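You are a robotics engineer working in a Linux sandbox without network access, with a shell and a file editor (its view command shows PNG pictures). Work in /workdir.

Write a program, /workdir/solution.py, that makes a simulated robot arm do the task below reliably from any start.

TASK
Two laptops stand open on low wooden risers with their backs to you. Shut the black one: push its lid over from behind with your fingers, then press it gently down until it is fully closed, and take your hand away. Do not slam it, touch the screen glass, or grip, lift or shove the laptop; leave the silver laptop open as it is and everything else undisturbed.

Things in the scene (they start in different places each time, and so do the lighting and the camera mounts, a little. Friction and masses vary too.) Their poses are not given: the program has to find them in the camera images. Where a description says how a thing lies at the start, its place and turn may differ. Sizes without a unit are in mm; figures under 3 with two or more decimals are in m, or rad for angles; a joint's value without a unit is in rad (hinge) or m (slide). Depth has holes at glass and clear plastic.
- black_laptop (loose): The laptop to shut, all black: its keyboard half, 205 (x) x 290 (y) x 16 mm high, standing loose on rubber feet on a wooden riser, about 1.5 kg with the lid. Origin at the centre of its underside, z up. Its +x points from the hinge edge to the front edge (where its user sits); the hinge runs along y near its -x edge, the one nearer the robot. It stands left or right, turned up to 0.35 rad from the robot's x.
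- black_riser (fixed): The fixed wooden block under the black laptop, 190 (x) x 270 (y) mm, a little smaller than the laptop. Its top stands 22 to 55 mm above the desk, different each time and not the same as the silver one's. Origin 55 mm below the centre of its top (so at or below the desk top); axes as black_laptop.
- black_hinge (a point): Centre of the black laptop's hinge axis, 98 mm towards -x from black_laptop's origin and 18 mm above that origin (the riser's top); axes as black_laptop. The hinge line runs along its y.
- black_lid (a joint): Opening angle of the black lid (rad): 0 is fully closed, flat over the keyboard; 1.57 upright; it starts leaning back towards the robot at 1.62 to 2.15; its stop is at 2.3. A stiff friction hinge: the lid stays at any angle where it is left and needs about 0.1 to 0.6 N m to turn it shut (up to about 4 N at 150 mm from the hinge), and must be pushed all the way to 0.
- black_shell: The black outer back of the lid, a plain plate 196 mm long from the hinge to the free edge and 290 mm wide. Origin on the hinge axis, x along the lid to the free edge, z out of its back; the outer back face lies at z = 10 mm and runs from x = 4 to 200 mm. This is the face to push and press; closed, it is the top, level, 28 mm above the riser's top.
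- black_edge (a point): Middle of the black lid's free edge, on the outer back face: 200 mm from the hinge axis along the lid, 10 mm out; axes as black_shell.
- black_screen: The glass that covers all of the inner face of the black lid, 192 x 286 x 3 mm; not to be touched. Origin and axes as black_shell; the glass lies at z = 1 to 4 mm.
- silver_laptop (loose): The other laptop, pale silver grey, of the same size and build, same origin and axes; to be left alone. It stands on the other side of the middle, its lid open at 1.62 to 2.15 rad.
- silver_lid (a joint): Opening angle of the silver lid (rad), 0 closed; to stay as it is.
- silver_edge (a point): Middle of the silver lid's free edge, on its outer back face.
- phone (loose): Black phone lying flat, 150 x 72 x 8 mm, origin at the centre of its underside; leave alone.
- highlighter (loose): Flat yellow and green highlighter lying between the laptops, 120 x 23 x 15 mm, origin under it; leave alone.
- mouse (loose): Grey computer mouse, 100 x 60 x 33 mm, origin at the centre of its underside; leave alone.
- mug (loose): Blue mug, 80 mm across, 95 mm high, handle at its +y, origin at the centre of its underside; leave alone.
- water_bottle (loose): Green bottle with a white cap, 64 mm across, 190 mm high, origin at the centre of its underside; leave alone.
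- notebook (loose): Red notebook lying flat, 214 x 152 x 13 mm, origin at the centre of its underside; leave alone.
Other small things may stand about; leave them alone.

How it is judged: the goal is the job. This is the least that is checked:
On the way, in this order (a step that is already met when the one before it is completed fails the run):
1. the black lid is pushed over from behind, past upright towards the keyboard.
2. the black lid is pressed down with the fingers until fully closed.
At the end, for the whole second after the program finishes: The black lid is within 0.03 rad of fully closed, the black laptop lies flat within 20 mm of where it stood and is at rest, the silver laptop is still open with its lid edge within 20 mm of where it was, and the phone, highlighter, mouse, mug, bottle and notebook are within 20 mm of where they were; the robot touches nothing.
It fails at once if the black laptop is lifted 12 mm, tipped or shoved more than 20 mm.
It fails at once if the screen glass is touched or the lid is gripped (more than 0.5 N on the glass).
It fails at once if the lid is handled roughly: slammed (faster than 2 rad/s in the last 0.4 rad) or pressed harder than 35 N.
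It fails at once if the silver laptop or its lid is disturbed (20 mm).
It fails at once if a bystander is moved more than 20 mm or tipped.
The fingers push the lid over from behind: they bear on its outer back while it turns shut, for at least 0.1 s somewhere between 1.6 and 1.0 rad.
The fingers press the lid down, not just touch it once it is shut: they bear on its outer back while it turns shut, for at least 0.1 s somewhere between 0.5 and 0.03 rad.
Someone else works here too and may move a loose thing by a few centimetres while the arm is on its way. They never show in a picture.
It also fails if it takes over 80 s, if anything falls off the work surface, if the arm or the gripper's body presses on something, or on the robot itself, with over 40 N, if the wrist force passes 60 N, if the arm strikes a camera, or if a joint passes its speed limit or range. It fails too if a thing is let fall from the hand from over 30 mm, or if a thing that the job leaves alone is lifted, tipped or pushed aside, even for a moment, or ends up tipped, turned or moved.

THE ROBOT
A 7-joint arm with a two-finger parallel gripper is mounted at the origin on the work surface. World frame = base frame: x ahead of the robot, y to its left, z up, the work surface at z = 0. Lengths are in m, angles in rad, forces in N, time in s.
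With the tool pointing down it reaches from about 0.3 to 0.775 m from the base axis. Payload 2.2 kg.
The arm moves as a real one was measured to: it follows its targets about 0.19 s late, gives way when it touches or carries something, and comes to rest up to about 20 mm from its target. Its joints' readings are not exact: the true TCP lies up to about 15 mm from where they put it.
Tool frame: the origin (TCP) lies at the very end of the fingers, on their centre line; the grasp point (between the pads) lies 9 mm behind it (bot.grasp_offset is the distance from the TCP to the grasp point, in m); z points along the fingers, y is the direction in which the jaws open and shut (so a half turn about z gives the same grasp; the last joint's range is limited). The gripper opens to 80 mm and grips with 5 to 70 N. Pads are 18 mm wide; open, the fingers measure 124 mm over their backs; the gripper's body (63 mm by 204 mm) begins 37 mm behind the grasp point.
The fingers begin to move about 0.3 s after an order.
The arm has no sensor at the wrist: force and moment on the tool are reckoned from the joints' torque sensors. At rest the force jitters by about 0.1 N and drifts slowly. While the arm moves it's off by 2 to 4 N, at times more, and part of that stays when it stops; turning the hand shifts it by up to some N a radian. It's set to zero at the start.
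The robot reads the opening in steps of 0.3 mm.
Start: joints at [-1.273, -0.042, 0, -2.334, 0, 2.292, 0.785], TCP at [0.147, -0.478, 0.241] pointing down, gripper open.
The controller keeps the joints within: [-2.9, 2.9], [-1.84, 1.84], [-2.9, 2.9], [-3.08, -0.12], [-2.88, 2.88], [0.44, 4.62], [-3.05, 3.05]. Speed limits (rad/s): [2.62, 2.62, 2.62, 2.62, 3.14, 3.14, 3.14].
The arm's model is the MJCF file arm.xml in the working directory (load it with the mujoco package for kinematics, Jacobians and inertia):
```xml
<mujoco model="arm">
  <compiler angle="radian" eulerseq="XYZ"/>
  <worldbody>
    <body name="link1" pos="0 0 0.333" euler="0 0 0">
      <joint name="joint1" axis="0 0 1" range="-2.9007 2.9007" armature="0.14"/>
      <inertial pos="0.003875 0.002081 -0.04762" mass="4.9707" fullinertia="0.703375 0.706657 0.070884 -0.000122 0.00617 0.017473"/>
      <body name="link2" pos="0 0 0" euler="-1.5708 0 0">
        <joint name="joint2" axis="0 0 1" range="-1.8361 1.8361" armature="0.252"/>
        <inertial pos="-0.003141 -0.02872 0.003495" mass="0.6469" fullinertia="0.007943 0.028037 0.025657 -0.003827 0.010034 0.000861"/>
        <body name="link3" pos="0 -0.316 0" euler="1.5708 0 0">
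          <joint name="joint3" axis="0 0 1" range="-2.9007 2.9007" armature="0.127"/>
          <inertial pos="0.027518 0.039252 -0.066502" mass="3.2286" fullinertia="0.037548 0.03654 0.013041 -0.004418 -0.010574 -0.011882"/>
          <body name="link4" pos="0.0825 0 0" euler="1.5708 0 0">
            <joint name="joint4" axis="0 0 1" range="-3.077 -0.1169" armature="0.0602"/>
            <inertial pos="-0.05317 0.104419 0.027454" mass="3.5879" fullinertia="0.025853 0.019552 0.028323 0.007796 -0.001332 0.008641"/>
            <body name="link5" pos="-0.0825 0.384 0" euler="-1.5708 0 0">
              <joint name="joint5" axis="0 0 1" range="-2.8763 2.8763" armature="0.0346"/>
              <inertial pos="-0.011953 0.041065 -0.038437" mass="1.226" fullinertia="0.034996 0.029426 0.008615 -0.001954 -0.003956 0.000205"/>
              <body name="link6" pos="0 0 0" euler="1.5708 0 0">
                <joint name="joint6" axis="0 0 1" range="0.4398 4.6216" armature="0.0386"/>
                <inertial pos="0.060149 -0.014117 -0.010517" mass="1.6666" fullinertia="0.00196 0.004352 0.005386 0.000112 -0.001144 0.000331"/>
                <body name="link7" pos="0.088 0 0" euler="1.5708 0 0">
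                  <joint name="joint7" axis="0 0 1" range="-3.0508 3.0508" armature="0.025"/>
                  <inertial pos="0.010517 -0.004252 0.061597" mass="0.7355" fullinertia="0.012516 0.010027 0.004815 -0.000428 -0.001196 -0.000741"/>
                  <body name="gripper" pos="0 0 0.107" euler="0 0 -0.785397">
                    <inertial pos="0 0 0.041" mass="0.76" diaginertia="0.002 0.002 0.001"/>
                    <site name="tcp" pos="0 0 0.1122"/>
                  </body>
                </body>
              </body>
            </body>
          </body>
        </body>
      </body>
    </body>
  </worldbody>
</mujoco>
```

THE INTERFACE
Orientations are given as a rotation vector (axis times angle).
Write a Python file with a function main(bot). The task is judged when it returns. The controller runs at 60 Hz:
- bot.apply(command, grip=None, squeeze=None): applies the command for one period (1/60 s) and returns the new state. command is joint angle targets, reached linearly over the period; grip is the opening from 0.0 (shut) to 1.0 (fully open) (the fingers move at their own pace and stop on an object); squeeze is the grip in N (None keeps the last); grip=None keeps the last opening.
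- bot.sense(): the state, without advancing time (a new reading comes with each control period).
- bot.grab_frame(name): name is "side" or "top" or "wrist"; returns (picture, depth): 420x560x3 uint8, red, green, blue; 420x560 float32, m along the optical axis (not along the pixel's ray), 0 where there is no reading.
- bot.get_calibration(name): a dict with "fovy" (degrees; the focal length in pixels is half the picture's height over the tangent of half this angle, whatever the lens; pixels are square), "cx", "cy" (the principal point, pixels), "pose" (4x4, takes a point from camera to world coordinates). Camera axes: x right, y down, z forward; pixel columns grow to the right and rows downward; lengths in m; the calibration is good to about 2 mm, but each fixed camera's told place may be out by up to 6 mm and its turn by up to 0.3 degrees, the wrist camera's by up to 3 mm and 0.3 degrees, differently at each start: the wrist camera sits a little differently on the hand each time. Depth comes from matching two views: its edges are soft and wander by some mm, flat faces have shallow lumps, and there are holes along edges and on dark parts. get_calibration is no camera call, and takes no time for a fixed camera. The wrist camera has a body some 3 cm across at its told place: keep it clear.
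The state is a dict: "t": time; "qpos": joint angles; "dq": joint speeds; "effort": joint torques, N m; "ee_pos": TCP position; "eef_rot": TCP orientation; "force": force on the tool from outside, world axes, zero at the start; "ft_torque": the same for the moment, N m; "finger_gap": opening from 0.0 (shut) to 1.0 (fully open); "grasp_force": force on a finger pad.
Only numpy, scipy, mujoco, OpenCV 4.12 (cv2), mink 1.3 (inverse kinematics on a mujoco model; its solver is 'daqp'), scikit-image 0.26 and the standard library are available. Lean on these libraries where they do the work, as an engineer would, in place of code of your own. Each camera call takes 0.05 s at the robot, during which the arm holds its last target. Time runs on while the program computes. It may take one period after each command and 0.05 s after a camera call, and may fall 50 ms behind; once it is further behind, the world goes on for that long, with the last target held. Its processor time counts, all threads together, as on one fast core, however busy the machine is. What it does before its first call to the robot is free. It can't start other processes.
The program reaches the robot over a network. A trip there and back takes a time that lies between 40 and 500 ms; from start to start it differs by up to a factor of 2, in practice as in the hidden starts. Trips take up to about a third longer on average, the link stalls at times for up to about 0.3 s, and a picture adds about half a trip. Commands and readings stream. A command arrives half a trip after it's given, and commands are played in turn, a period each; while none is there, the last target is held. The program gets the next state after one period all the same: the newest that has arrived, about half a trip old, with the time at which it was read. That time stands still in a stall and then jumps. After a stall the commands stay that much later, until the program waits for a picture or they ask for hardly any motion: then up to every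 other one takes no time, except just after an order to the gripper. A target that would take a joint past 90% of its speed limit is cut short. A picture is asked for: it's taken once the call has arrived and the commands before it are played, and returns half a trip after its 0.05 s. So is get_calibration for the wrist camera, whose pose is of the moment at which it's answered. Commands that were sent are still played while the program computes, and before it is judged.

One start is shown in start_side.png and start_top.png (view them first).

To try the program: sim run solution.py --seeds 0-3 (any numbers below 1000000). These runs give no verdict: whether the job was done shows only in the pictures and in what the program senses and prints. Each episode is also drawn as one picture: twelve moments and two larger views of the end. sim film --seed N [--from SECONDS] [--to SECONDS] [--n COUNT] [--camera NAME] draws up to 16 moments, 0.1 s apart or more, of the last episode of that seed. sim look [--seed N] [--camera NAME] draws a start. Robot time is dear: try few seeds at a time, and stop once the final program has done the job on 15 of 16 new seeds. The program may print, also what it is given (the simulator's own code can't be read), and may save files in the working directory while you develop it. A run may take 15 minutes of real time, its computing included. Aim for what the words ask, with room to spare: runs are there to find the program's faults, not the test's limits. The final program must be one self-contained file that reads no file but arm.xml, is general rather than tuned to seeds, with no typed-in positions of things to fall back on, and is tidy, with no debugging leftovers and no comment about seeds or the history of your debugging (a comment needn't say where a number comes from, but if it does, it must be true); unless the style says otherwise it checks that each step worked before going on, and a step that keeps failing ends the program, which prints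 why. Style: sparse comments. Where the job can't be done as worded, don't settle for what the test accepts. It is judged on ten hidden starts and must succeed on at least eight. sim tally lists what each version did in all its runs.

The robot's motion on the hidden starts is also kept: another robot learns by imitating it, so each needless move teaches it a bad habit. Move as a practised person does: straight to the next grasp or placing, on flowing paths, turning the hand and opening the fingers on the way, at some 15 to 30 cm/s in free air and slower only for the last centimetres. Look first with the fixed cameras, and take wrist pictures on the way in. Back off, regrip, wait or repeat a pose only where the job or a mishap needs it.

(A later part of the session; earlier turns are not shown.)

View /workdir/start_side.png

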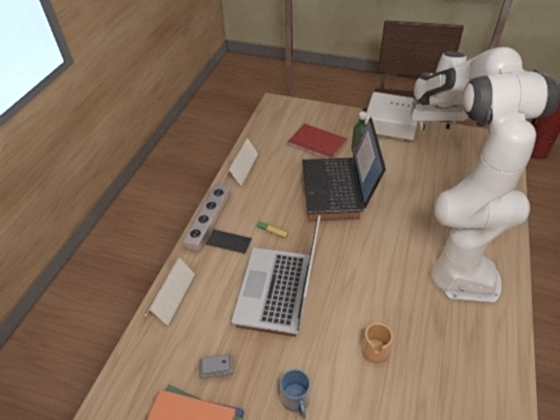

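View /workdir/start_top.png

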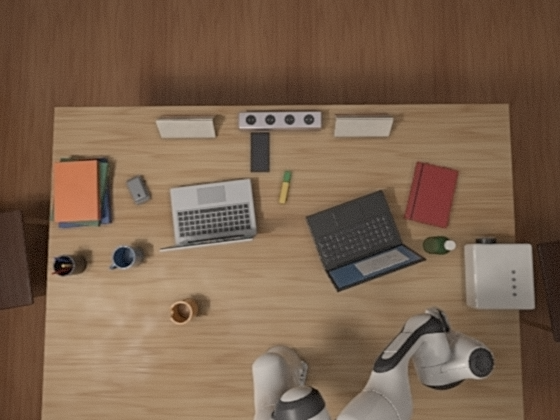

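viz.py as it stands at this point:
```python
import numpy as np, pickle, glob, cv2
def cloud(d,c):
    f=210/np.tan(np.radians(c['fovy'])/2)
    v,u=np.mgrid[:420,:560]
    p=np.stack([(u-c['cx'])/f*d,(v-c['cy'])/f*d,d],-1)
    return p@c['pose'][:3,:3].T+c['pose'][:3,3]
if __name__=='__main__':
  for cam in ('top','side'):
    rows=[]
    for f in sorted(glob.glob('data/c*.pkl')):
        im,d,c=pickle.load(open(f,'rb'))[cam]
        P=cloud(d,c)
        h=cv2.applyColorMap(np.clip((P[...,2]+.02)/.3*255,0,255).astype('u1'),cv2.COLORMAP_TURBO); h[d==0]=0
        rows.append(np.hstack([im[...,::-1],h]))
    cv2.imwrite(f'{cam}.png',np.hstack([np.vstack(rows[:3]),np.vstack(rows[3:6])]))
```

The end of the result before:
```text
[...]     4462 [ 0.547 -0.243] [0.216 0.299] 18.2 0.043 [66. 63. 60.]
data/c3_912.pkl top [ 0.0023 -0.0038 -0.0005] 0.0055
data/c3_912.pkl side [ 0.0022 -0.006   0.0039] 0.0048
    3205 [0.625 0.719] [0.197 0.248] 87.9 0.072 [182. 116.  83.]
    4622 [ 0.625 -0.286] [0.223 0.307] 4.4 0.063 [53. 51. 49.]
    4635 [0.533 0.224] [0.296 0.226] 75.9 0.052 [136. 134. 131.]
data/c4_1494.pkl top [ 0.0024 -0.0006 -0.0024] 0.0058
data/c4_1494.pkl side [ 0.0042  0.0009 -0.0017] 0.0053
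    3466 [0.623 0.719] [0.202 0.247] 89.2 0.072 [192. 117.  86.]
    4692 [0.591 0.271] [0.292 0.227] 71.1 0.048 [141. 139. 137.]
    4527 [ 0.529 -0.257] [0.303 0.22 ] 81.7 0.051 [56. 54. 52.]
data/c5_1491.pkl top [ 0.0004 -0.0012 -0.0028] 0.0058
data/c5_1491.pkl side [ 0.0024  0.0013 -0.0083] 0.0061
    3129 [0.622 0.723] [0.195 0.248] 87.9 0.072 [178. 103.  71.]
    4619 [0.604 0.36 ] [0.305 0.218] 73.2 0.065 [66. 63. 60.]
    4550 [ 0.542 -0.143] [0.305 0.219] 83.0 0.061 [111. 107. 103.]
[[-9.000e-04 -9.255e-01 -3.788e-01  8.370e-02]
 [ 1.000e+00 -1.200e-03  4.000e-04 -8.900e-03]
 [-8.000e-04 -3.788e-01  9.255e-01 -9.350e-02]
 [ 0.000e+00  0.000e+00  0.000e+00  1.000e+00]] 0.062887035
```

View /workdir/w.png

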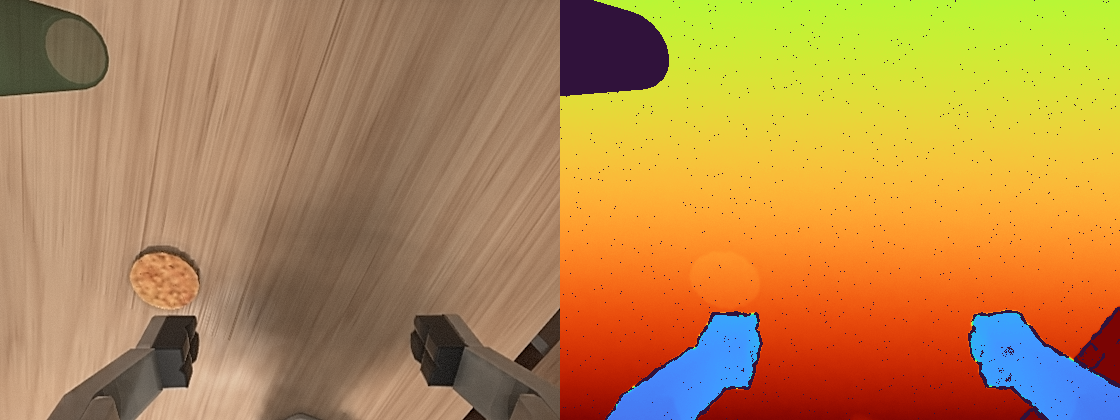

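```bash
cd /workdir; cat > kin0.py <<'E'
import numpy as np, mujoco, mink, time
from scipy.spatial.transform import Rotation as Rot
spec=mujoco.MjSpec.from_file('arm.xml')
caps={'l0':('world',[-.09,0,.06,0,0,.06],.09),'l1':('link1',[0,0,-.333,0,0,-.05],.065),'l2':('link2',[0,0,-.06,0,0,.06],.065),
'l2b':('link2',[0,0,0.03,0,-.12,0],.06),
'l3':('link3',[0,0,-.22,0,0,-.07],.06),'l4':('link4',[0,0,-.06,0,0,.06],.06),'l5':('link5',[0,0,-.31,0,0,-.21],.06),'l5b':('link5',[0,.08,-.2,0,.08,-.06],.03),'l5c':('link5',[0,0.03,0,0,.075,0],.055),
'l6':('link6',[0,0,-.03,0,0,.01],.05),'l7':('link7',[0,0,-.06,0,0,.08],.045),'h':('gripper',[0,-.07,.035,0,.07,.035],.035)}
for n,(b,ft,r) in caps.items():
    spec.body(b).add_geom(name=n,type=mujoco.mjtGeom.mjGEOM_CAPSULE,fromto=ft,size=[r,0,0])
m=spec.compile()
pairs=[(a,b) for a in('l0','l1','l2','l2b') for b in('l5','l5b','l5c','l6','l7','h')]+[('l5','h'),('l5b','h'),('l3','h'),('l3','l7'),('l3','l6')]
def clear(d): return min((mujoco.mj_geomDistance(m,d,m.geom(a).id,m.geom(b).id,1,None),a,b) for a,b in pairs)
def ik(p,R,q0,n=100):
    c=mink.Configuration(m,q0);t=mink.FrameTask('tcp','site',1,.3,lm_damping=1e-2);po=mink.PostureTask(m,[1e-3,1e-3,1e-2,1e-3,3e-3,1e-3,1e-3]);po.set_target(np.array([0,0,0,-2.3,0,2.8,.785]))
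    t.set_target(mink.SE3.from_rotation_and_translation(mink.SO3.from_matrix(R),p))
    for i in range(n): c.integrate_inplace(.5*mink.solve_ik(c,[t,po],1,'daqp',1e-3,limits=[mink.ConfigurationLimit(m)]),1)
    return c.q.copy(),np.linalg.norm(t.compute_error(c)),clear(c.data)
np.set_printoptions(precision=2,suppress=True,linewidth=200)
if __name__=='__main__':
 for (x,y,yaw) in[(.48,.15,0),(.48,.15,.35),(.48,.15,-.35),(.48,.31,-.35),(.48,.31,.35),(.55,.15,0),(.55,-.25,.3),(.63,.2,0)]:
  for th in(2.15,):
    Z=Rot.from_euler('z',yaw).as_matrix();h=np.array([x,y,.04])+Z@[-.098,0,0]
    u=np.array([np.cos(th),0,np.sin(th)]);nn=np.array([-np.sin(th),0,np.cos(th)])
    p=h+Z@(.175*u+.05*nn)
    for tilt in(20,35,45,55,65):
        R=Z@Rot.from_euler('y',-np.radians(tilt)).as_matrix()@np.diag([1,-1,-1])
        q,e,c=ik(p,R,np.array([np.arctan2(p[1],p[0]),-.5,0,-2.6,0,2.5,.785]))
        print((x,y,yaw),p,tilt,q,round(e,3),round(c[0],3),c[1:])
E
python kin0.py
```

```text
(0.48, 0.15, 0) [0.24 0.15 0.16] 20 [ 1.44 -1.   -1.13 -3.08 -1.48  2.13  2.37] 0.025 -0.034 ('l2', 'l5b')
(0.48, 0.15, 0) [0.24 0.15 0.16] 35 [-0.28 -0.68  0.75 -3.08 -1.74  3.33  3.05] 0.018 -0.008 ('l2', 'l5b')
(0.48, 0.15, 0) [0.24 0.15 0.16] 45 [ 0.34 -0.5   0.23 -3.08 -1.78  2.85  3.05] 0.076 0.011 ('l2b', 'l5b')
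(0.48, 0.15, 0) [0.24 0.15 0.16] 55 [ 1.39 -0.55 -0.7  -3.08 -1.88  2.22  3.05] 0.13 -0.021 ('l2', 'l5b')
(0.48, 0.15, 0) [0.24 0.15 0.16] 65 [-0.28 -1.16  1.56 -3.08 -0.86  3.23  3.05] 0.153 -0.012 ('l2', 'l5b')
(0.48, 0.15, 0.35) [0.26 0.07 0.16] 20 [-0.6  -1.18  1.3  -3.08  1.55  2.11 -0.22] 0.071 0.023 ('l2', 'l6')
(0.48, 0.15, 0.35) [0.26 0.07 0.16] 35 [ 0.31 -0.54  0.25 -3.08  2.56  3.13 -1.55] 0.002 0.011 ('l2', 'l7')
(0.48, 0.15, 0.35) [0.26 0.07 0.16] 45 [ 0.33 -0.56 -0.05 -3.08  2.88  3.02 -2.15] 0.04 -0.014 ('l2', 'l7')
(0.48, 0.15, 0.35) [0.26 0.07 0.16] 55 [ 0.69 -0.67 -0.92 -3.08  2.88  2.91 -2.78] 0.098 -0.056 ('l2', 'l7')
(0.48, 0.15, 0.35) [0.26 0.07 0.16] 65 [ 0.84 -0.86 -1.42 -3.08  2.7   2.82 -3.05] 0.127 -0.047 ('l2', 'l7')
(0.48, 0.15, -0.35) [0.26 0.23 0.16] 20 [ 0.65 -0.34  0.15 -2.94 -0.64  2.68  2.49] 0.0 0.074 ('l2', 'l5c')
(0.48, 0.15, -0.35) [0.26 0.23 0.16] 35 [ 0.66 -0.31  0.23 -2.93 -1.07  2.56  2.96] 0.0 0.05 ('l2b', 'l5b')
(0.48, 0.15, -0.35) [0.26 0.23 0.16] 45 [ 0.15 -0.42  0.88 -2.94 -1.01  2.61  3.05] 0.005 0.019 ('l2', 'l5b')
(0.48, 0.15, -0.35) [0.26 0.23 0.16] 55 [-0.1  -0.67  1.32 -2.96 -0.8   2.7   3.05] 0.003 0.019 ('l2', 'l5b')
(0.48, 0.15, -0.35) [0.26 0.23 0.16] 65 [-0.15 -0.87  1.57 -2.95 -0.62  2.7   3.05] 0.002 0.036 ('l2', 'l5c')
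(0.48, 0.31, -0.35) [0.26 0.39 0.16] 20 [ 0.98  0.03  0.07 -2.51 -0.61  2.51  2.7 ] 0.0 0.142 ('l5b', 'h')
(0.48, 0.31, -0.35) [0.26 0.39 0.16] 35 [ 1.02  0.07  0.13 -2.48 -0.94  2.34  3.03] 0.0 0.134 ('l2b', 'l5b')
(0.48, 0.31, -0.35) [0.26 0.39 0.16] 45 [-0.47 -0.7   1.74 -2.54 -0.18  2.61  2.59] 0.001 0.141 ('l2b', 'l5')
(0.48, 0.31, -0.35) [0.26 0.39 0.16] 55 [-0.44 -0.88  1.78 -2.52 -0.16  2.57  2.65] 0.001 0.144 ('l2b', 'l5')
(0.48, 0.31, -0.35) [0.26 0.39 0.16] 65 [-0.4  -1.07  1.82 -2.5  -0.13  2.52  2.69] 0.001 0.142 ('l5b', 'h')
(0.48, 0.31, 0.35) [0.26 0.23 0.16] 20 [ 0.55 -0.37  0.12 -3.07 -0.53  3.02  1.62] 0.0 0.04 ('l2', 'l5c')
(0.48, 0.31, 0.35) [0.26 0.23 0.16] 35 [-0.48 -0.71  1.13 -3.08 -1.08  3.62  2.33] 0.005 -0.033 ('l2', 'l5b')
(0.48, 0.31, 0.35) [0.26 0.23 0.16] 45 [-0.66 -1.51  1.51 -3.08 -0.94  4.25  2.79] 0.003 -0.021 ('l2', 'l5b')
(0.48, 0.31, 0.35) [0.26 0.23 0.16] 55 [-0.55 -1.84  1.65 -3.08 -0.79  4.32  3.05] 0.028 -0.004 ('l2', 'l5c')
(0.48, 0.31, 0.35) [0.26 0.23 0.16] 65 [-0.45 -1.84  1.8  -3.08 -0.57  4.15  3.05] 0.059 0.014 ('l2', 'l5c')
(0.55, 0.15, 0) [0.31 0.15 0.16] 20 [ 0.22 -0.37  0.19 -3.06 -0.51  3.    1.69] 0.001 0.042 ('l2', 'l5c')
(0.55, 0.15, 0) [0.31 0.15 0.16] 35 [-0.65 -0.65  1.05 -3.08 -1.04  3.49  2.35] 0.005 -0.03 ('l2', 'l5b')
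(0.55, 0.15, 0) [0.31 0.15 0.16] 45 [-0.87 -1.34  1.45 -3.08 -0.99  4.03  2.79] 0.003 -0.026 ('l2', 'l5b')
(0.55, 0.15, 0) [0.31 0.15 0.16] 55 [-0.79 -1.72  1.61 -3.08 -0.85  4.17  3.05] 0.023 -0.01 ('l2', 'l5b')
(0.55, 0.15, 0) [0.31 0.15 0.16] 65 [-0.68 -1.71  1.75 -3.08 -0.64  3.97  3.05] 0.054 0.008 ('l2', 'l5c')
(0.55, -0.25, 0.3) [ 0.32 -0.32  0.16] 20 [-0.75 -0.02 -0.07 -2.6   0.69  2.64 -0.93] 0.0 0.134 ('l2b', 'l5')
(0.55, -0.25, 0.3) [ 0.32 -0.32  0.16] 35 [-0.57 -0.01 -0.32 -2.59  1.13  2.51 -1.37] 0.0 0.135 ('l2b', 'l5')
(0.55, -0.25, 0.3) [ 0.32 -0.32  0.16] 45 [ 0.6  -0.55 -1.59 -2.67  0.7   2.8  -1.21] 0.002 0.126 ('l2b', 'l5')
(0.55, -0.25, 0.3) [ 0.32 -0.32  0.16] 55 [ 0.57 -0.76 -1.66 -2.67  0.66  2.82 -1.31] 0.001 0.125 ('l2b', 'l5')
(0.55, -0.25, 0.3) [ 0.32 -0.32  0.16] 65 [ 0.54 -0.95 -1.73 -2.66  0.63  2.79 -1.4 ] 0.001 0.126 ('l2b', 'l5')
(0.63, 0.2, 0) [0.39 0.2  0.16] 20 [ 0.35 -0.08  0.06 -2.75 -0.71  2.94  1.87] 0.0 0.105 ('l2b', 'l5b')
(0.63, 0.2, 0) [0.39 0.2  0.16] 35 [-0.95 -0.46  1.43 -2.86 -0.63  3.37  2.03] 0.002 0.061 ('l2', 'l5c')
(0.63, 0.2, 0) [0.39 0.2  0.16] 45 [-1.02 -0.87  1.56 -2.88 -0.67  3.66  2.33] 0.002 0.053 ('l2', 'l5c')
(0.63, 0.2, 0) [0.39 0.2  0.16] 55 [-0.98 -1.31  1.64 -2.9  -0.62  3.87  2.65] 0.002 0.053 ('l2', 'l5c')
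(0.63, 0.2, 0) [0.39 0.2  0.16] 65 [-0.87 -1.63  1.74 -2.92 -0.5   3.92  2.89] 0.002 0.059 ('l2', 'l5c')
```

```bash
cd /workdir; cat > solution.py <<'E'
"""Shut the black laptop: find it, reach behind its lid, sweep the lid down about its hinge, press, let go."""
from dataclasses import dataclass, replace

import cv2
import mink
import mujoco
import numpy as np
from scipy.interpolate import CubicSpline
from scipy.ndimage import gaussian_filter1d
from scipy.optimize import least_squares
from scipy.spatial.transform import Rotation

DT = 1 / 60
UP = np.array([0.0, 0.0, 1.0])

# Laptop, measured from the middle of its hinge axis.
HALF_WIDTH = 0.145
DECK_REAR, DECK_FRONT, DECK_TOP = -0.0045, 0.2005, -0.002
LID_LENGTH, LID_GLASS, LID_BACK = 0.200, 0.001, 0.010

# Hand, in the tool frame.
FINGER_HALF = 0.009
BODY_CENTRE, BODY_HALF = np.array([0, 0, -0.086]), np.array([0.032, 0.102, 0.040])

PUSH_RADIUS, PRESS_RADIUS = 0.177, 0.165
STANDOFF = 0.05
CRUISE_HEIGHT = 0.35
PRESS_TILT = 0.26
FREE_SPEED, TOUCH_SPEED, SWEEP_SPEED, PRESS_SPEED = 0.28, 0.08, 0.16, 0.02
PRESS_FORCE, JAM_FORCE = 7.0, 20.0
SHUT_ANGLE = 0.02

# Rough capsules round the links (body, end points, radius), to keep the folded arm clear of itself.
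SHOULDER = [("link1", [0, 0, -0.333, 0, 0, -0.05], 0.065), ("link2", [0, 0, -0.06, 0, 0, 0.06], 0.065),
            ("link2", [0, 0, 0.03, 0, -0.12, 0], 0.06)]
FOREARM = [("link5", [0, 0.08, -0.2, 0, 0.08, -0.06], 0.03), ("link5", [0, 0.03, 0, 0, 0.075, 0], 0.055),
           ("link6", [0, 0, -0.03, 0, 0, 0.01], 0.05), ("link7", [0, 0, -0.06, 0, 0, 0.08], 0.045),
           ("gripper", [0, -0.07, 0.035, 0, 0.07, 0.035], 0.035)]


class Failure(Exception):
    pass


@dataclass
class Laptop:
    hinge: np.ndarray
    yaw: float
    angle: float

    @property
    def axes(self):
        c, s = np.cos(self.yaw), np.sin(self.yaw)
        return np.array([[c, -s, 0], [s, c, 0], [0, 0, 1]])

    def local(self, points):
        return (points - self.hinge) @ self.axes

    def on_lid(self, angle, along, across, out):
        c, s = np.cos(angle), np.sin(angle)
        return self.hinge + self.axes @ [along * c - out * s, across, along * s + out * c]

    def distance(self, points, eye):
        """Distance of each point from the nearest face of the laptop that can be seen from eye."""
        def beyond(v, low, high):
            return (v - np.clip(v, low, high)) ** 2

        x, y, z = self.local(points).T
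        c, s = np.cos(self.angle), np.sin(self.angle)
        along, out = x * c + z * s, z * c - x * s
        face = LID_BACK if self.local(eye) @ [-s, 0, c] > (LID_BACK + LID_GLASS) / 2 else LID_GLASS
        deck = beyond(x, DECK_REAR, DECK_FRONT) + (z - DECK_TOP) ** 2
        lid = beyond(along, 0, LID_LENGTH) + (out - face) ** 2
        rim = (along - LID_LENGTH) ** 2 + beyond(out, LID_GLASS, LID_BACK)
        return np.sqrt(np.minimum(deck, np.minimum(lid, rim)) + beyond(y, -HALF_WIDTH, HALF_WIDTH))

    def __str__(self):
        return f"hinge {self.hinge.round(3)}, yaw {self.yaw:.2f}, lid {self.angle:.3f}"


# ---------------------------------------------------------------- seeing

@dataclass
class View:
    points: np.ndarray
    grey: np.ndarray
    eye: np.ndarray


def unproject(picture, depth, calibration, pose, step):
    focal = depth.shape[0] / 2 / np.tan(np.radians(calibration["fovy"]) / 2)
    rows, cols = (step * i for i in np.nonzero(depth[::step, ::step]))
    d = depth[rows, cols]
    rays = np.c_[(cols - calibration["cx"]) / focal * d, (rows - calibration["cy"]) / focal * d, d]
    return View(rays @ pose[:3, :3].T + pose[:3, 3], picture[rows, cols].mean(axis=1), pose[:3, 3])


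def fit_plane(points, tolerances):
    """Coefficients of z = a x + b y + c, dropping outliers in stages."""
    terms = np.c_[points[:, :2], np.ones(len(points))]
    plane = np.array([0, 0, np.median(points[:, 2])])
    for tolerance in tolerances:
        near = np.abs(terms @ plane - points[:, 2]) < tolerance
        plane = np.linalg.lstsq(terms[near], points[near, 2], rcond=None)[0]
    return plane


def look_from_top(bot):
    """The points in front of the robot, levelled on the desk."""
    calibration = bot.get_calibration("top")
    view = unproject(*bot.grab_frame("top"), calibration, calibration["pose"], 1)
    x, y, z = view.points.T
    keep = (x > 0.15) & (x < 0.9) & (np.abs(y) < 0.65) & (z > -0.04) & (z < 0.31)
    points = view.points[keep]
    plane = fit_plane(points[points[:, 2] < 0.025][::10], (0.02, 0.01))
    points[:, 2] -= points[:, :2] @ plane[:2] + plane[2]
    return View(points, view.grey[keep], view.eye)


def find_black_deck(view, cell=0.005):
    """Slide a keyboard-sized rectangle over a map of what is both dark and at keyboard height."""
    z = view.points[:, 2]
    darkness = np.clip(1 - view.grey / np.median(view.grey[np.abs(z) < 0.01]), 0, 1)
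    corner = view.points[:, :2].min(axis=0)
    cells = tuple(np.rint((view.points[:, :2] - corner) / cell).astype(int).T)
    total, count = np.zeros((2, cells[0].max() + 1, cells[1].max() + 1), np.float32)
    np.add.at(total, cells, darkness * ((z > 0.026) & (z < 0.088)))
    np.add.at(count, cells, 1)
    chart = total / np.maximum(count, 1)

    half_depth = (DECK_FRONT - DECK_REAR) / 2
    gx, gy = np.mgrid[-44:45, -44:45] * cell
    best = (0, None, None)
    for yaw in np.arange(-0.5, 0.51, 0.05):
        u, v = gx * np.cos(yaw) + gy * np.sin(yaw), gy * np.cos(yaw) - gx * np.sin(yaw)
        inside = (np.abs(u) < half_depth) & (np.abs(v) < HALF_WIDTH)
        border = (u > -half_depth) & (u < half_depth + 0.02) & (np.abs(v) < HALF_WIDTH + 0.02) & ~inside
        kernel = (inside.astype(np.float32) - border) / np.float32(inside.sum())
        _, score, _, (col, row) = cv2.minMaxLoc(cv2.filter2D(chart, -1, kernel, borderType=cv2.BORDER_CONSTANT))
        if score > best[0]:
            best = (score, corner + cell * np.array([row, col]), yaw)
    score, centre, yaw = best
    if score < 0.35:
        raise Failure("no black laptop in the top picture")
    height = np.median(z[np.linalg.norm(view.points[:, :2] - centre, axis=1) < 0.07])
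    hinge = centre - (half_depth + DECK_REAR) * np.array([np.cos(yaw), np.sin(yaw)])
    return Laptop(np.r_[hinge, height - DECK_TOP], yaw, np.pi / 2)


def lid_points(laptop, view):
    """Angles about the hinge of the points that stand where an open lid could be."""
    x, y, z = laptop.local(view.points).T
    lid = (np.abs(y) < HALF_WIDTH - 0.03) & (z > 0.04) & (np.hypot(x, z) < LID_LENGTH + 0.03) & (z > -0.6 * x)
    return np.arctan2(z[lid], x[lid])


def fit_laptop(guess, view, gates):
    """Refine the pose and lid angle on the points within each gate of the model in turn."""
    def build(p):
        return Laptop(p[:3], p[3], p[4])

    start = p = np.r_[guess.hinge, guess.yaw, guess.angle]
    for gate in gates:
        laptop = build(p)
        near = laptop.distance(view.points, view.eye) < gate
        points = view.points[near & (view.points[:, 2] > laptop.hinge[2] - 0.018)]
        if len(points) < 300:
            raise Failure("too little of the black laptop can be seen")
        points = points[::len(points) // 2500 + 1]
        p = least_squares(lambda p: np.r_[build(p).distance(points, view.eye), 0.02 * (p - start)], p,
                          x_scale=[1, 1, 1, 5, 5], loss="soft_l1", f_scale=gate / 3, max_nfev=10, ftol=1e-4).x
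    return build(p)


def find_laptop(view):
    deck = find_black_deck(view)
    angles = lid_points(deck, view)
    if len(angles) < 30:
        raise Failure("the black laptop shows no open lid")
    return fit_laptop(replace(deck, angle=np.median(angles)), view, (0.03, 0.015))


def refind_laptop(laptop, view):
    """Fit the laptop in a wrist picture; it may have been moved by some centimetres."""
    found = fit_laptop(laptop, view, (0.06, 0.025, 0.008))
    return found


def measure_shut_lid(laptop, view):
    """Slope of the lid against the desk, and the height of its free end above a shut lid's."""
    local = laptop.local(view.points)
    x, y, z = local.T
    lid = local[(x > 0.02) & (x < LID_LENGTH - 0.02) & (np.abs(y) < HALF_WIDTH - 0.03)]
    desk = local[np.abs(view.points[:, 2]) < 0.02]
    if len(lid) < 300 or len(desk) < 300:
        raise Failure("the lid cannot be seen to check it")
    top = fit_plane(lid, (0.1, 0.01, 0.003))
    slope = top[0] - fit_plane(desk, (0.01, 0.004, 0.002))[0]
    return np.arctan(slope), top[0] * LID_LENGTH + top[2] - LID_BACK


# ---------------------------------------------------------------- planning

class Kinematics:
    def __init__(self):
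        spec = mujoco.MjSpec.from_file("arm.xml")
        for i, (body, ends, radius) in enumerate(SHOULDER + FOREARM):
            spec.body(body).add_geom(name=f"c{i}", type=mujoco.mjtGeom.mjGEOM_CAPSULE, fromto=ends, size=[radius, 0, 0])
        self.model = spec.compile()
        ids = [self.model.geom(f"c{i}").id for i in range(self.model.ngeom)]
        self.pairs = [(a, b) for a in ids[:len(SHOULDER)] for b in ids[len(SHOULDER):]]
        self.config = mink.Configuration(self.model)
        self.tool = mink.FrameTask("tcp", "site", position_cost=1.0, orientation_cost=0.3, lm_damping=0.01)
        self.posture = mink.PostureTask(self.model, cost=[0, 0, 0.008, 0, 0.003, 0, 0.002])
        self.posture.set_target(np.array([0, 0, 0, 0, 0, 0, np.pi / 4]))
        self.limits = [mink.ConfigurationLimit(self.model, min_distance_from_limits=0.04)]

    def pose(self, q):
        self.config.update(q)
        return self.config.get_transform_frame_to_world("tcp", "site").as_matrix()

    def solve(self, position, rotation, q, steps):
        self.config.update(q)
        self.tool.set_target(mink.SE3.from_rotation_and_translation(mink.SO3.from_matrix(rotation), position))
        for _ in range(steps):
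            step = mink.solve_ik(self.config, [self.tool, self.posture], 1.0, "daqp", damping=1e-4, limits=self.limits)
            self.config.integrate_inplace(step, 1.0)
        return self.config.q

    def follow(self, positions, rotations, q):
        """Joint angles along a tool path whose first pose is q's."""
        path = [q]
        for position, rotation in zip(positions[1:], rotations[1:]):
            path.append(self.solve(position, rotation, path[-1], 2))
            if np.linalg.norm(self.tool.compute_error(self.config)[:3]) > 0.005:
                raise Failure(f"{position.round(3)} is out of reach")
        return np.array(path)

    def is_roomy(self, position, rotation):
        """Whether the arm can take this pose well inside its joint ranges and clear of itself."""
        q = self.solve(position, rotation, np.array([np.arctan2(position[1], position[0]), -0.2, 0, -2.6, 0, 2.5, 0.8]), 12)
        margin = np.minimum(q - self.model.jnt_range[:, 0], self.model.jnt_range[:, 1] - q).min()
        gap = min(mujoco.mj_geomDistance(self.model, self.config.data, a, b, 1.0, None) for a, b in self.pairs)
        return margin > 0.12 and gap > 0.05 and abs(q[4]) < 1.0


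def hand_rotation(yaw, tilt):
    """Jaws along the hinge, camera ahead, fingers tilted forward from straight down."""
    return Rotation.from_euler("ZYX", [yaw, -tilt, np.pi]).as_matrix()


def blend(first, last, fractions):
    turn = Rotation.from_matrix(last @ first.T).as_rotvec()
    return Rotation.from_rotvec(np.outer(fractions, turn)).as_matrix() @ first


def bezier(controls, count):
    t = np.linspace(0, 1, count)[:, None, None]
    points = np.array(controls)[None]
    while points.shape[1] > 1:
        points = (1 - t) * points[:, :-1] + t * points[:, 1:]
    return points[:, 0]


@dataclass
class Stroke:
    """The fingertips' arc about the hinge, `across` from the lid's middle, begun with the hand at `tilt`."""
    laptop: Laptop
    across: float
    tilt: float

    def pose(self, angle):
        done = np.interp(angle, [0.3, 1.4], [1, 0])
        tilt = self.tilt + done * (PRESS_TILT - self.tilt)
        radius = PUSH_RADIUS + done * (PRESS_RADIUS - PUSH_RADIUS)
        # While the lid leans back further than the fingers do, their sides meet it before their tips.
        attack = np.pi / 2 + tilt - angle
        out = LID_BACK + FINGER_HALF * abs(np.cos(attack)) + (LID_LENGTH - radius) * np.tan(max(-attack, 0))
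        return self.laptop.on_lid(angle, radius, self.across, out), hand_rotation(self.laptop.yaw, tilt)

    def entry(self, standoff=STANDOFF):
        position, rotation = self.pose(self.laptop.angle)
        return position - standoff * self.laptop.axes[:, 0], rotation

    def clearance(self, obstacles):
        gaps = []
        for position, rotation in (self.entry(), self.entry(0), self.pose(1.2), self.pose(0.6), self.pose(0)):
            outside = np.abs((obstacles - position) @ rotation - BODY_CENTRE) - BODY_HALF
            gaps.append(np.linalg.norm(np.maximum(outside, 0), axis=1).min(initial=1.0))
        return min(gaps)


def choose_stroke(kinematics, laptop, obstacles):
    """Tilt the hand as far under the lid as the arm has room for, and keep it away from tall neighbours."""
    across = max((0, 0.03, -0.03, 0.06, -0.06),
                 key=lambda a: min(Stroke(laptop, a, PRESS_TILT).clearance(obstacles), 0.05) - 0.1 * abs(a))
    for tilt in np.arange(min(laptop.angle - 1.2, 0.6), -0.1, -0.1):
        stroke = Stroke(laptop, across, tilt)
        if kinematics.is_roomy(*stroke.entry(0.8 * STANDOFF)):
            break
    return stroke


def timed(joints, positions, speeds, last_speed=0.0, acceleration=0.6, joint_speed=1.3):
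    """One joint target per period along a path, within the speed given for each of its points."""
    travel = np.maximum(np.linalg.norm(np.diff(positions, axis=0), axis=1),
                        np.abs(np.diff(joints, axis=0)).max(axis=1) * FREE_SPEED / joint_speed)
    knots = np.r_[0, np.cumsum(travel)]
    s, ds = np.linspace(0, knots[-1], 400, retstep=True)
    v = np.interp(s, knots, np.broadcast_to(speeds, knots.shape))
    v[0], v[-1] = 0, last_speed
    for i in range(1, len(v)):
        v[i] = min(v[i], np.sqrt(v[i - 1] ** 2 + 2 * acceleration * ds))
    for i in range(len(v) - 2, -1, -1):
        v[i] = min(v[i], np.sqrt(v[i + 1] ** 2 + 2 * acceleration * ds))
    t = np.r_[0, np.cumsum(2 * ds / (v[1:] + v[:-1]))]
    targets = CubicSpline(knots, joints)(np.interp(np.arange(-4 * DT, t[-1] + 5 * DT, DT), t, s))
    return gaussian_filter1d(targets, 2.5, axis=0, mode="nearest")


# ---------------------------------------------------------------- doing

class Robot:
    def __init__(self, bot, kinematics):
        self.bot, self.kinematics = bot, kinematics
        self.wrist = bot.get_calibration("wrist")
        self.state = bot.sense()
        self.target = np.array(self.state["qpos"])
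        self.camera_on_tool = np.linalg.inv(kinematics.pose(self.target)) @ self.wrist["pose"]

    def send(self, q):
        self.target = q
        self.state = self.bot.apply(q, grip=0.0, squeeze=10)

    def move(self, positions, rotations, speeds):
        joints = self.kinematics.follow(positions, rotations, self.target)
        for q in timed(joints, positions, speeds):
            self.send(q)
            if np.linalg.norm(self.state["force"]) > JAM_FORCE:
                raise Failure("the hand met something that does not give way")

    def commanded(self):
        pose = self.kinematics.pose(self.target)
        return pose[:3, 3], pose[:3, :3]

    def look(self):
        """A wrist picture as world points, without the fingers."""
        for _ in range(6):
            self.send(self.target)
        picture, depth = self.bot.grab_frame("wrist")
        self.state = self.bot.sense()
        tool = self.kinematics.pose(self.state["qpos"])
        view = unproject(picture, depth, self.wrist, tool @ self.camera_on_tool, 3)
        local = (view.points - tool[:3, 3]) @ tool[:3, :3]
        keep = (local[:, 2] > 0.012) | (np.abs(local[:, 0]) > 0.04)
        return View(view.points[keep], view.grey[keep], view.eye)


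def reach_behind(robot, stroke):
    """Swing round the base, over both lids, to a viewpoint above the start of the stroke."""
    def polar(p):
        return np.array([np.hypot(p[0], p[1]), np.arctan2(p[1], p[0]), p[2]])

    here, facing = robot.commanded()
    entry, rotation = stroke.entry()
    first, last = polar(here), polar(entry + 0.10 * UP)
    middle = [np.r_[(first + f * (last - first))[:2], max(CRUISE_HEIGHT, last[2])] for f in (0.1, 0.85)]
    radius, bearing, height = bezier([first, *middle, last], 40).T
    positions = np.c_[radius * np.cos(bearing), radius * np.sin(bearing), height]
    robot.move(positions, blend(facing, rotation, np.linspace(0, 1, 40)), FREE_SPEED)


def push_over(robot, stroke):
    here, facing = robot.commanded()
    entry, rotation = stroke.entry()
    angles = np.linspace(stroke.laptop.angle, 0.0, 30)
    arc, turns = zip(*map(stroke.pose, angles))
    swoop = bezier([here, entry, arc[0]], 14)[:-1]
    positions = np.r_[swoop, arc]
    rotations = np.r_[blend(facing, rotation, np.minimum(np.arange(13) / 8, 1)), turns]
    speeds = np.r_[np.interp(np.linalg.norm(swoop - arc[0], axis=1), [0.015, 0.07], [TOUCH_SPEED, FREE_SPEED]),
                   np.interp(angles, [0.05, 0.6, angles[0] - 0.35, angles[0] - 0.05],
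                             [0.03, SWEEP_SPEED, SWEEP_SPEED, TOUCH_SPEED])]
    robot.move(positions, rotations, speeds)


def press(robot):
    here, facing = robot.commanded()
    for depth in np.arange(0, 0.03, 0.01 * DT):
        robot.send(robot.kinematics.solve(here - depth * UP, facing, robot.target, 1))
        if robot.state["force"][2] > 12:
            break
    for _ in range(30):
        robot.send(robot.target)


def let_go(robot, laptop):
    here, facing = robot.commanded()
    back = -laptop.axes[:, 0]
    positions = bezier([here, here + 0.10 * UP, here + 0.17 * UP + 0.08 * back], 14)
    joints = robot.kinematics.follow(positions, [facing] * 14, robot.target)
    for q in timed(joints, positions, FREE_SPEED):
        robot.send(q)


def shut_laptop(bot, kinematics):
    scene = look_from_top(bot)
    robot = Robot(bot, kinematics)
    laptop = find_laptop(scene)
    print("from the top:", laptop)
    tall = scene.points[scene.points[:, 2] > 0.1]
    obstacles = tall[laptop.distance(tall, scene.eye) > 0.025]
    reach_behind(robot, choose_stroke(kinematics, laptop, obstacles))

    laptop = refind_laptop(laptop, robot.look())
    print("from the wrist:", laptop)
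    stroke = choose_stroke(kinematics, laptop, obstacles)
    print(stroke.across, stroke.tilt)
    push_over(robot, stroke)
    press(robot)
    let_go(robot, laptop)
    print(measure_shut_lid(laptop, robot.look()))


def main(bot):
    kinematics = Kinematics()
    try:
        shut_laptop(bot, kinematics)
    except Failure as failure:
        print("stopped:", failure)
E
cat > off.py <<'E'
import pickle,glob,time,numpy as np
import solution as S
np.set_printoptions(precision=2,suppress=True,linewidth=200)
class Fake:
    def __init__(s,D): s.D=D; s.q=D['s']['qpos']; s.log=[]
    def get_calibration(s,n): return s.D[n][2]
    def grab_frame(s,n): return s.D[n][:2]
    def sense(s): return dict(qpos=s.q,force=np.zeros(3))
    def apply(s,q,**k): s.q=q; s.log.append(q); return s.sense()
K=S.Kinematics()
def trial(b,l,obs):
    r=S.Robot(b,K); t=time.process_time(); st=S.choose_stroke(K,l,obs); t1=time.process_time()
    S.reach_behind(r,st); n=len(b.log); S.push_over(r,st); n2=len(b.log); S.let_go(r,l)
    Q=np.array(b.log); gap=1
    for q in Q[::5]:
        K.pose(q); gap=min(gap,min(S.mujoco.mj_geomDistance(K.model,K.config.data,a,c,1.,None) for a,c in K.pairs))
    print('   across',st.across,'tilt %.2f clr %.3f gap %.3f'%(st.tilt,st.clearance(obs),gap),'T %.1f %.1f cpu %.2f'%(n/60,(n2-n)/60,t1-t),'vmax %.2f'%(abs(np.diff(Q,axis=0)).max()*60),Q.min(0),Q.max(0))
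if __name__=='__main__':
  for f in sorted(glob.glob('data/c*.pkl')):
    D=pickle.load(open(f,'rb')); b=Fake(D); t=time.process_time()
    sc=S.look_from_top(b); d=S.find_black_deck(sc); t1=time.process_time(); l=S.find_laptop(sc); 
    np.set_printoptions(precision=3);print(f,d,'|',l,round(t1-t,2),round(time.process_time()-t1,2));np.set_printoptions(precision=2)
    tall=sc.points[sc.points[:,2]>.1]; trial(b,l,tall[l.distance(tall,sc.eye)>.025])
  for r in(.54,.58,.73):
   for y in(.14,-.14,.37,-.37):
    for yaw in(-.37,.37):
     for th,z in((2.15,.04),(1.62,.073)):
      c=np.array([np.sqrt(r*r-y*y),y,z]); l=S.Laptop(c-.098*np.array([np.cos(yaw),np.sin(yaw),0]),yaw,th); print(r,y,yaw,th,end='')
      try: trial(Fake(D),l,np.zeros((0,3)))
      except S.Failure as e: print('  FAIL',e)
E
OMP_NUM_THREADS=1 python off.py
```

```text
data/c0_911.pkl hinge [0.393 0.349 0.043], yaw -0.35, lid 1.571 | hinge [0.399 0.346 0.041], yaw -0.35, lid 1.932 0.08 0.06
   across 0 tilt 0.60 clr 0.059 gap 0.142 T 4.6 4.2 cpu 0.00 vmax 0.78 [-1.27 -0.33 -0.11 -2.48 -0.93  2.13  0.77] [ 1.09  0.59  0.15 -2.03  0.05  2.77  2.85]
data/c1_915.pkl hinge [0.521 0.184 0.065], yaw -0.30, lid 1.571 | hinge [0.525 0.182 0.065], yaw -0.28, lid 2.007 0.06 0.06
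   across 0 tilt 0.50 clr 0.066 gap 0.112 T 3.7 4.3 cpu 0.00 vmax 0.76 [-1.27 -0.45 -0.06 -2.68 -0.87  2.28  0.75] [ 0.49  0.68  0.13 -1.8   0.06  2.71  2.3 ]
data/c2_913.pkl hinge [ 0.456 -0.269  0.043], yaw 0.30, lid 1.571 | hinge [ 0.458 -0.272  0.044], yaw 0.32, lid 1.837 0.06 0.06
   across 0 tilt 0.60 clr 0.048 gap 0.222 T 2.0 4.2 cpu 0.00 vmax 1.30 [-1.27 -0.34 -0.08 -2.57  0.    2.25 -1.12] [-0.42  0.64  0.1  -1.95  1.02  2.77  0.79]
data/c3_912.pkl hinge [ 0.527 -0.29   0.065], yaw 0.05, lid 1.571 | hinge [ 0.529 -0.289  0.064], yaw 0.07, lid 1.997 0.06 0.06
   across 0 tilt 0.50 clr 0.080 gap 0.222 T 1.9 4.3 cpu 0.00 vmax 1.18 [-1.27 -0.32 -0.07 -2.56  0.    2.26 -0.65] [-0.43  0.81  0.05 -1.56  0.85  2.73  0.79]
data/c4_1494.pkl hinge [ 0.438 -0.24   0.057], yaw -0.15, lid 1.571 | hinge [ 0.439 -0.241  0.056], yaw -0.16, lid 1.902 0.06 0.05
   across 0 tilt 0.40 clr 0.058 gap 0.135 T 1.9 4.2 cpu 0.00 vmax 0.88 [-1.27 -0.71 -0.1  -2.91  0.    2.24 -0.02] [-0.45  0.61  0.05 -1.98  0.46  2.86  0.79]
data/c5_1491.pkl hinge [0.511 0.384 0.072], yaw -0.30, lid 1.571 | hinge [0.514 0.382 0.071], yaw -0.29, lid 2.127 0.06 0.06
   across 0 tilt 0.60 clr 0.045 gap 0.177 T 4.7 4.5 cpu 0.00 vmax 0.66 [-1.27 -0.21 -0.07 -2.36 -0.89  2.2   0.76] [ 1.    0.83  0.1  -1.5   0.06  2.5   2.67]
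0.54 0.14 -0.37 2.15   across 0 tilt 0.50 clr 1.000 gap 0.072 T 3.8 4.5 cpu 0.00 vmax 0.90 [-1.27 -0.64 -0.12 -2.88 -0.96  2.28  0.77] [ 0.72  0.53  0.18 -2.18  0.05  2.91  2.67]
0.54 0.14 -0.37 1.62   across 0 tilt 0.42 clr 1.000 gap 0.122 T 3.6 3.9 cpu 0.00 vmax 0.75 [-1.27 -0.58 -0.09 -2.72 -0.58  2.26  0.76] [ 0.52  0.45  0.13 -2.2   0.05  2.85  2.12]
0.54 0.14 0.37 2.15   across 0 tilt 0.00 clr 1.000 gap 0.093 T 2.9 4.6 cpu 0.01 vmax 1.03 [-1.27 -0.9  -0.01 -3.04 -0.01  2.01  0.57] [ 0.26  0.55  0.03 -2.18  0.07  2.98  0.79]
0.54 0.14 0.37 1.62   across 0 tilt 0.32 clr 1.000 gap 0.141 T 3.0 3.9 cpu 0.00 vmax 0.87 [-1.27 -0.8  -0.02 -2.9   0.    2.21  0.56] [ 0.26  0.47  0.02 -2.2   0.13  2.92  0.79]
0.54 -0.14 -0.37 2.15   across 0 tilt 0.00 clr 1.000 gap 0.093 T 2.5 4.6 cpu 0.01 vmax 1.03 [-1.27 -0.9  -0.03 -3.04 -0.07  2.01  0.74] [-0.17  0.55  0.03 -2.18  0.03  2.98  1.  ]
0.54 -0.14 -0.37 1.62   across 0 tilt 0.32 clr 1.000 gap 0.130 T 2.4 3.9 cpu 0.00 vmax 0.87 [-1.27 -0.8  -0.02 -2.9  -0.09  2.23  0.71] [-0.22  0.47  0.04 -2.2   0.05  2.92  1.01]
0.54 -0.14 0.37 2.15   across 0 tilt 0.50 clr 1.000 gap 0.139 T 2.0 4.5 cpu 0.00 vmax 1.30 [-1.27 -0.63 -0.13 -2.88  0.    2.23 -1.1 ] [-0.25  0.53  0.12 -2.18  0.96  2.91  0.79]
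0.54 -0.14 0.37 1.62   across 0 tilt 0.42 clr 1.000 gap 0.193 T 2.1 3.9 cpu 0.00 vmax 0.99 [-1.27 -0.57 -0.09 -2.72  0.    2.21 -0.55] [-0.26  0.45  0.09 -2.2   0.58  2.85  0.79]
0.54 0.37 -0.37 2.15   across 0 tilt 0.40 clr 1.000 gap 0.171 T 5.2 4.5 cpu 0.00 vmax 0.68 [-1.27 -0.26 -0.12 -2.39 -0.58  2.08  0.78] [ 1.37  0.5   0.12 -2.19  0.03  2.78  2.88]
0.54 0.37 -0.37 1.62   across 0 tilt 0.42 clr 1.000 gap 0.177 T 4.8 3.9 cpu 0.00 vmax 0.70 [-1.27 -0.28 -0.1  -2.38 -0.57  1.99  0.78] [ 1.18  0.42  0.12 -2.21  0.04  2.72  2.66]
0.54 0.37 0.37 2.15   across 0 tilt 0.00 clr 1.000 gap 0.121 T 4.2 4.6 cpu 0.01 vmax 0.93 [-1.27 -0.74 -0.09 -2.95 -0.24  2.04  0.73] [ 1.06  0.54  0.08 -2.18  0.06  2.96  1.49]
0.54 0.37 0.37 1.62   across 0 tilt 0.42 clr 1.000 gap 0.110 T 4.2 3.9 cpu 0.00 vmax 0.82 [-1.27 -0.75 -0.07 -2.87 -0.45  2.25  0.67] [ 0.9   0.46  0.12 -2.2   0.12  2.9   1.68]
0.54 -0.37 -0.37 2.15   across 0 tilt 0.00 clr 1.000 gap 0.122 T 1.6 4.6 cpu 0.01 vmax 0.93 [-1.27 -0.74 -0.03 -2.95 -0.02  2.04  0.08] [-0.76  0.54  0.09 -2.18  0.24  2.96  0.79]
0.54 -0.37 -0.37 1.62   across 0 tilt 0.42 clr 1.000 gap 0.147 T 1.5 3.9 cpu 0.00 vmax 0.90 [-1.27 -0.74 -0.1  -2.87  0.    2.25 -0.11] [-0.75  0.46  0.07 -2.2   0.45  2.9   0.79]
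0.54 -0.37 0.37 2.15   across 0 tilt 0.60 clr 1.000 gap 0.222 T 2.3 4.5 cpu 0.00 vmax 1.30 [-1.45 -0.21 -0.04 -2.37  0.    1.96 -1.48] [-0.75  0.5   0.12 -2.19  0.83  2.78  0.79]
0.54 -0.37 0.37 1.62   across 0 tilt 0.42 clr 1.000 gap 0.222 T 2.0 3.9 cpu 0.00 vmax 1.30 [-1.27 -0.22 -0.04 -2.36  0.    1.99 -1.08] [-0.75  0.42  0.1  -2.21  0.57  2.72  0.79]
0.58 0.14 -0.37 2.15   across 0 tilt 0.50 clr 1.000 gap 0.085 T 3.8 4.5 cpu 0.00 vmax 0.92 [-1.27 -0.55 -0.1  -2.8  -1.    2.28  0.76] [ 0.63  0.61  0.16 -2.03  0.05  2.85  2.63]
0.58 0.14 -0.37 1.62   across 0 tilt 0.42 clr 1.000 gap 0.137 T 3.6 3.9 cpu 0.00 vmax 0.72 [-1.27 -0.46 -0.08 -2.62 -0.59  2.26  0.76] [ 0.48  0.53  0.11 -2.05  0.05  2.79  2.09]
0.58 0.14 0.37 2.15   across 0 tilt 0.00 clr 1.000 gap 0.130 T 2.9 4.6 cpu 0.01 vmax 0.92 [-1.27 -0.71 -0.01 -2.92 -0.    2.05  0.55] [ 0.24  0.62  0.03 -2.03  0.07  2.91  0.79]
0.58 0.14 0.37 1.62   across 0 tilt 0.42 clr 1.000 gap 0.153 T 3.1 3.9 cpu 0.00 vmax 0.84 [-1.27 -0.69 -0.04 -2.85  0.    2.24  0.46] [ 0.26  0.55  0.02 -2.05  0.19  2.86  0.79]
0.58 -0.14 -0.37 2.15   across 0 tilt 0.00 clr 1.000 gap 0.130 T 2.5 4.6 cpu 0.01 vmax 0.92 [-1.27 -0.71 -0.03 -2.92 -0.07  2.05  0.75] [-0.15  0.62  0.04 -2.03  0.02  2.91  1.02]
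0.58 -0.14 -0.37 1.62   across 0 tilt 0.42 clr 1.000 gap 0.132 T 2.5 3.9 cpu 0.00 vmax 0.84 [-1.27 -0.69 -0.02 -2.85 -0.19  2.26  0.71] [-0.21  0.55  0.05 -2.05  0.07  2.86  1.11]
0.58 -0.14 0.37 2.15   across 0 tilt 0.50 clr 1.000 gap 0.166 T 2.0 4.5 cpu 0.00 vmax 1.30 [-1.27 -0.53 -0.12 -2.8   0.    2.23 -1.06] [-0.25  0.61  0.1  -2.03  1.    2.85  0.79]
0.58 -0.14 0.37 1.62   across 0 tilt 0.42 clr 1.000 gap 0.214 T 2.1 3.9 cpu 0.00 vmax 0.93 [-1.27 -0.46 -0.07 -2.62  0.    2.21 -0.52] [-0.25  0.53  0.08 -2.05  0.59  2.79  0.79]
0.58 0.37 -0.37 2.15   across 0 tilt 0.50 clr 1.000 gap 0.172 T 5.0 4.5 cpu 0.00 vmax 0.69 [-1.27 -0.25 -0.12 -2.39 -0.72  2.07  0.78] [ 1.3   0.58  0.12 -2.05  0.04  2.74  2.89]
0.58 0.37 -0.37 1.62   across 0 tilt 0.42 clr 1.000 gap 0.187 T 4.8 3.9 cpu 0.00 vmax 0.67 [-1.27 -0.23 -0.1  -2.34 -0.57  2.03  0.78] [ 1.09  0.51  0.1  -2.07  0.04  2.68  2.57]
0.58 0.37 0.37 2.15   across 0 tilt 0.10 clr 1.000 gap 0.125 T 4.1 4.6 cpu 0.01 vmax 0.91 [-1.27 -0.68 -0.07 -2.92 -0.17  2.13  0.71] [ 0.93  0.62  0.08 -2.03  0.05  2.89  1.42]
0.58 0.37 0.37 1.62   across 0 tilt 0.42 clr 1.000 gap 0.125 T 4.1 3.9 cpu 0.00 vmax 0.77 [-1.27 -0.63 -0.05 -2.79 -0.42  2.25  0.66] [ 0.79  0.54  0.1  -2.05  0.12  2.84  1.57]
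0.58 -0.37 -0.37 2.15   across 0 tilt 0.10 clr 1.000 gap 0.134 T 1.6 4.6 cpu 0.01 vmax 0.91 [-1.27 -0.68 -0.03 -2.92  0.    2.12  0.15] [-0.71  0.62  0.07 -2.03  0.17  2.89  0.79]
0.58 -0.37 -0.37 1.62   across 0 tilt 0.42 clr 1.000 gap 0.174 T 1.6 3.9 cpu 0.00 vmax 0.78 [-1.27 -0.63 -0.08 -2.79  0.    2.25  0.  ] [-0.7   0.54  0.05 -2.05  0.42  2.84  0.79]
0.58 -0.37 0.37 2.15   across 0 tilt 0.60 clr 1.000 gap 0.222 T 2.2 4.5 cpu 0.00 vmax 1.30 [-1.35 -0.19 -0.03 -2.33  0.    2.02 -1.41] [-0.69  0.58  0.11 -2.05  0.85  2.74  0.79]
0.58 -0.37 0.37 1.62   across 0 tilt 0.42 clr 1.000 gap 0.222 T 1.9 3.9 cpu 0.00 vmax 1.30 [-1.27 -0.18 -0.02 -2.33  0.    2.03 -1.  ] [-0.7   0.51  0.1  -2.07  0.57  2.68  0.79]
0.73 0.14 -0.37 2.15   across 0 tilt 0.50 clr 1.000 gap 0.147 T 3.9 4.5 cpu 0.00 vmax 0.74 [-1.27 -0.24 -0.06 -2.43 -0.93  2.28  0.76] [ 0.49  0.99  0.09 -1.29  0.05  2.71  2.41]
0.73 0.14 -0.37 1.62   across 0 tilt 0.42 clr 1.000 gap 0.205 T 3.9 3.9 cpu 0.00 vmax 0.71 [-1.27 -0.14 -0.05 -2.33 -0.51  2.26  0.75] [ 0.4   0.93  0.05 -1.32  0.04  2.57  1.91]
0.73 0.14 0.37 2.15   across 0 tilt 0.40 clr 1.000 gap 0.189 T 3.1 4.5 cpu 0.00 vmax 0.86 [-1.27 -0.35 -0.05 -2.69  0.    2.23  0.06] [ 0.19  1.01  0.02 -1.28  0.55  2.99  0.79]
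0.73 0.14 0.37 1.62   across 0 tilt 0.42 clr 1.000 gap 0.222 T 3.4 3.9 cpu 0.00 vmax 0.78 [-1.27 -0.18 -0.01 -2.38  0.    2.23  0.35] [ 0.19  0.94  0.03 -1.3   0.25  2.79  0.79]
0.73 -0.14 -0.37 2.15   across 0 tilt 0.40 clr 1.000 gap 0.136 T 2.8 4.5 cpu 0.00 vmax 0.87 [-1.27 -0.35 -0.02 -2.69 -0.55  2.26  0.72] [-0.14  1.01  0.06 -1.28  0.06  2.99  1.52]
0.73 -0.14 -0.37 1.62   across 0 tilt 0.42 clr 1.000 gap 0.198 T 2.9 3.9 cpu 0.00 vmax 0.78 [-1.27 -0.18 -0.02 -2.38 -0.25  2.26  0.71] [-0.15  0.94  0.04 -1.3   0.06  2.79  1.23]
0.73 -0.14 0.37 2.15   across 0 tilt 0.50 clr 1.000 gap 0.222 T 2.3 4.5 cpu 0.00 vmax 1.19 [-1.27 -0.2  -0.03 -2.43  0.    2.24 -0.84] [-0.2   0.99  0.06 -1.29  0.93  2.71  0.79]
0.73 -0.14 0.37 1.62   across 0 tilt 0.42 clr 1.000 gap 0.222 T 2.5 3.9 cpu 0.00 vmax 0.73 [-1.27 -0.12 -0.   -2.33  0.    2.21 -0.34] [-0.2   0.93  0.05 -1.32  0.51  2.57  0.79]
0.73 0.37 -0.37 2.15   across 0 tilt 0.60 clr 1.000 gap 0.203 T 4.9 4.5 cpu 0.00 vmax 0.64 [-1.27 -0.15 -0.08 -2.33 -0.85  2.17  0.77] [ 1.04  0.97  0.09 -1.32  0.05  2.45  2.73]
0.73 0.37 -0.37 1.62   across 0 tilt 0.42 clr 1.000 gap 0.222 T 4.8 3.9 cpu 0.00 vmax 0.60 [-1.27 -0.11 -0.07 -2.33 -0.51  2.11  0.77] [ 0.86  0.91  0.06 -1.34  0.04  2.41  2.28]
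0.73 0.37 0.37 2.15   across 0 tilt 0.40 clr 1.000 gap 0.137 T 4.0 4.5 cpu 0.00 vmax 0.85 [-1.27 -0.36 -0.02 -2.7  -0.52  2.24  0.63] [ 0.57  1.01  0.07 -1.28  0.13  3.    1.47]
0.73 0.37 0.37 1.62   across 0 tilt 0.42 clr 1.000 gap 0.199 T 4.2 3.9 cpu 0.00 vmax 0.78 [-1.27 -0.19 -0.02 -2.39 -0.24  2.24  0.63] [ 0.57  0.95  0.05 -1.3   0.13  2.79  1.19]
0.73 -0.37 -0.37 2.15   across 0 tilt 0.40 clr 1.000 gap 0.186 T 1.9 4.5 cpu 0.00 vmax 0.84 [-1.27 -0.35 -0.05 -2.7   0.    2.25  0.1 ] [-0.53  1.01  0.02 -1.28  0.52  3.    0.79]
0.73 -0.37 -0.37 1.62   across 0 tilt 0.42 clr 1.000 gap 0.222 T 2.1 3.9 cpu 0.00 vmax 0.78 [-1.27 -0.18 -0.01 -2.39  0.    2.25  0.38] [-0.53  0.95  0.02 -1.3   0.24  2.79  0.79]
0.73 -0.37 0.37 2.15   across 0 tilt 0.60 clr 1.000 gap 0.222 T 2.0 4.5 cpu 0.00 vmax 1.30 [-1.27 -0.11 -0.01 -2.33  0.    2.17 -1.15] [-0.54  0.97  0.08 -1.32  0.85  2.45  0.79]
0.73 -0.37 0.37 1.62   across 0 tilt 0.42 clr 1.000 gap 0.222 T 2.0 3.9 cpu 0.00 vmax 1.18 [-1.27 -0.09 -0.   -2.33  0.    2.11 -0.71] [-0.54  0.91  0.07 -1.34  0.51  2.41  0.79]
```

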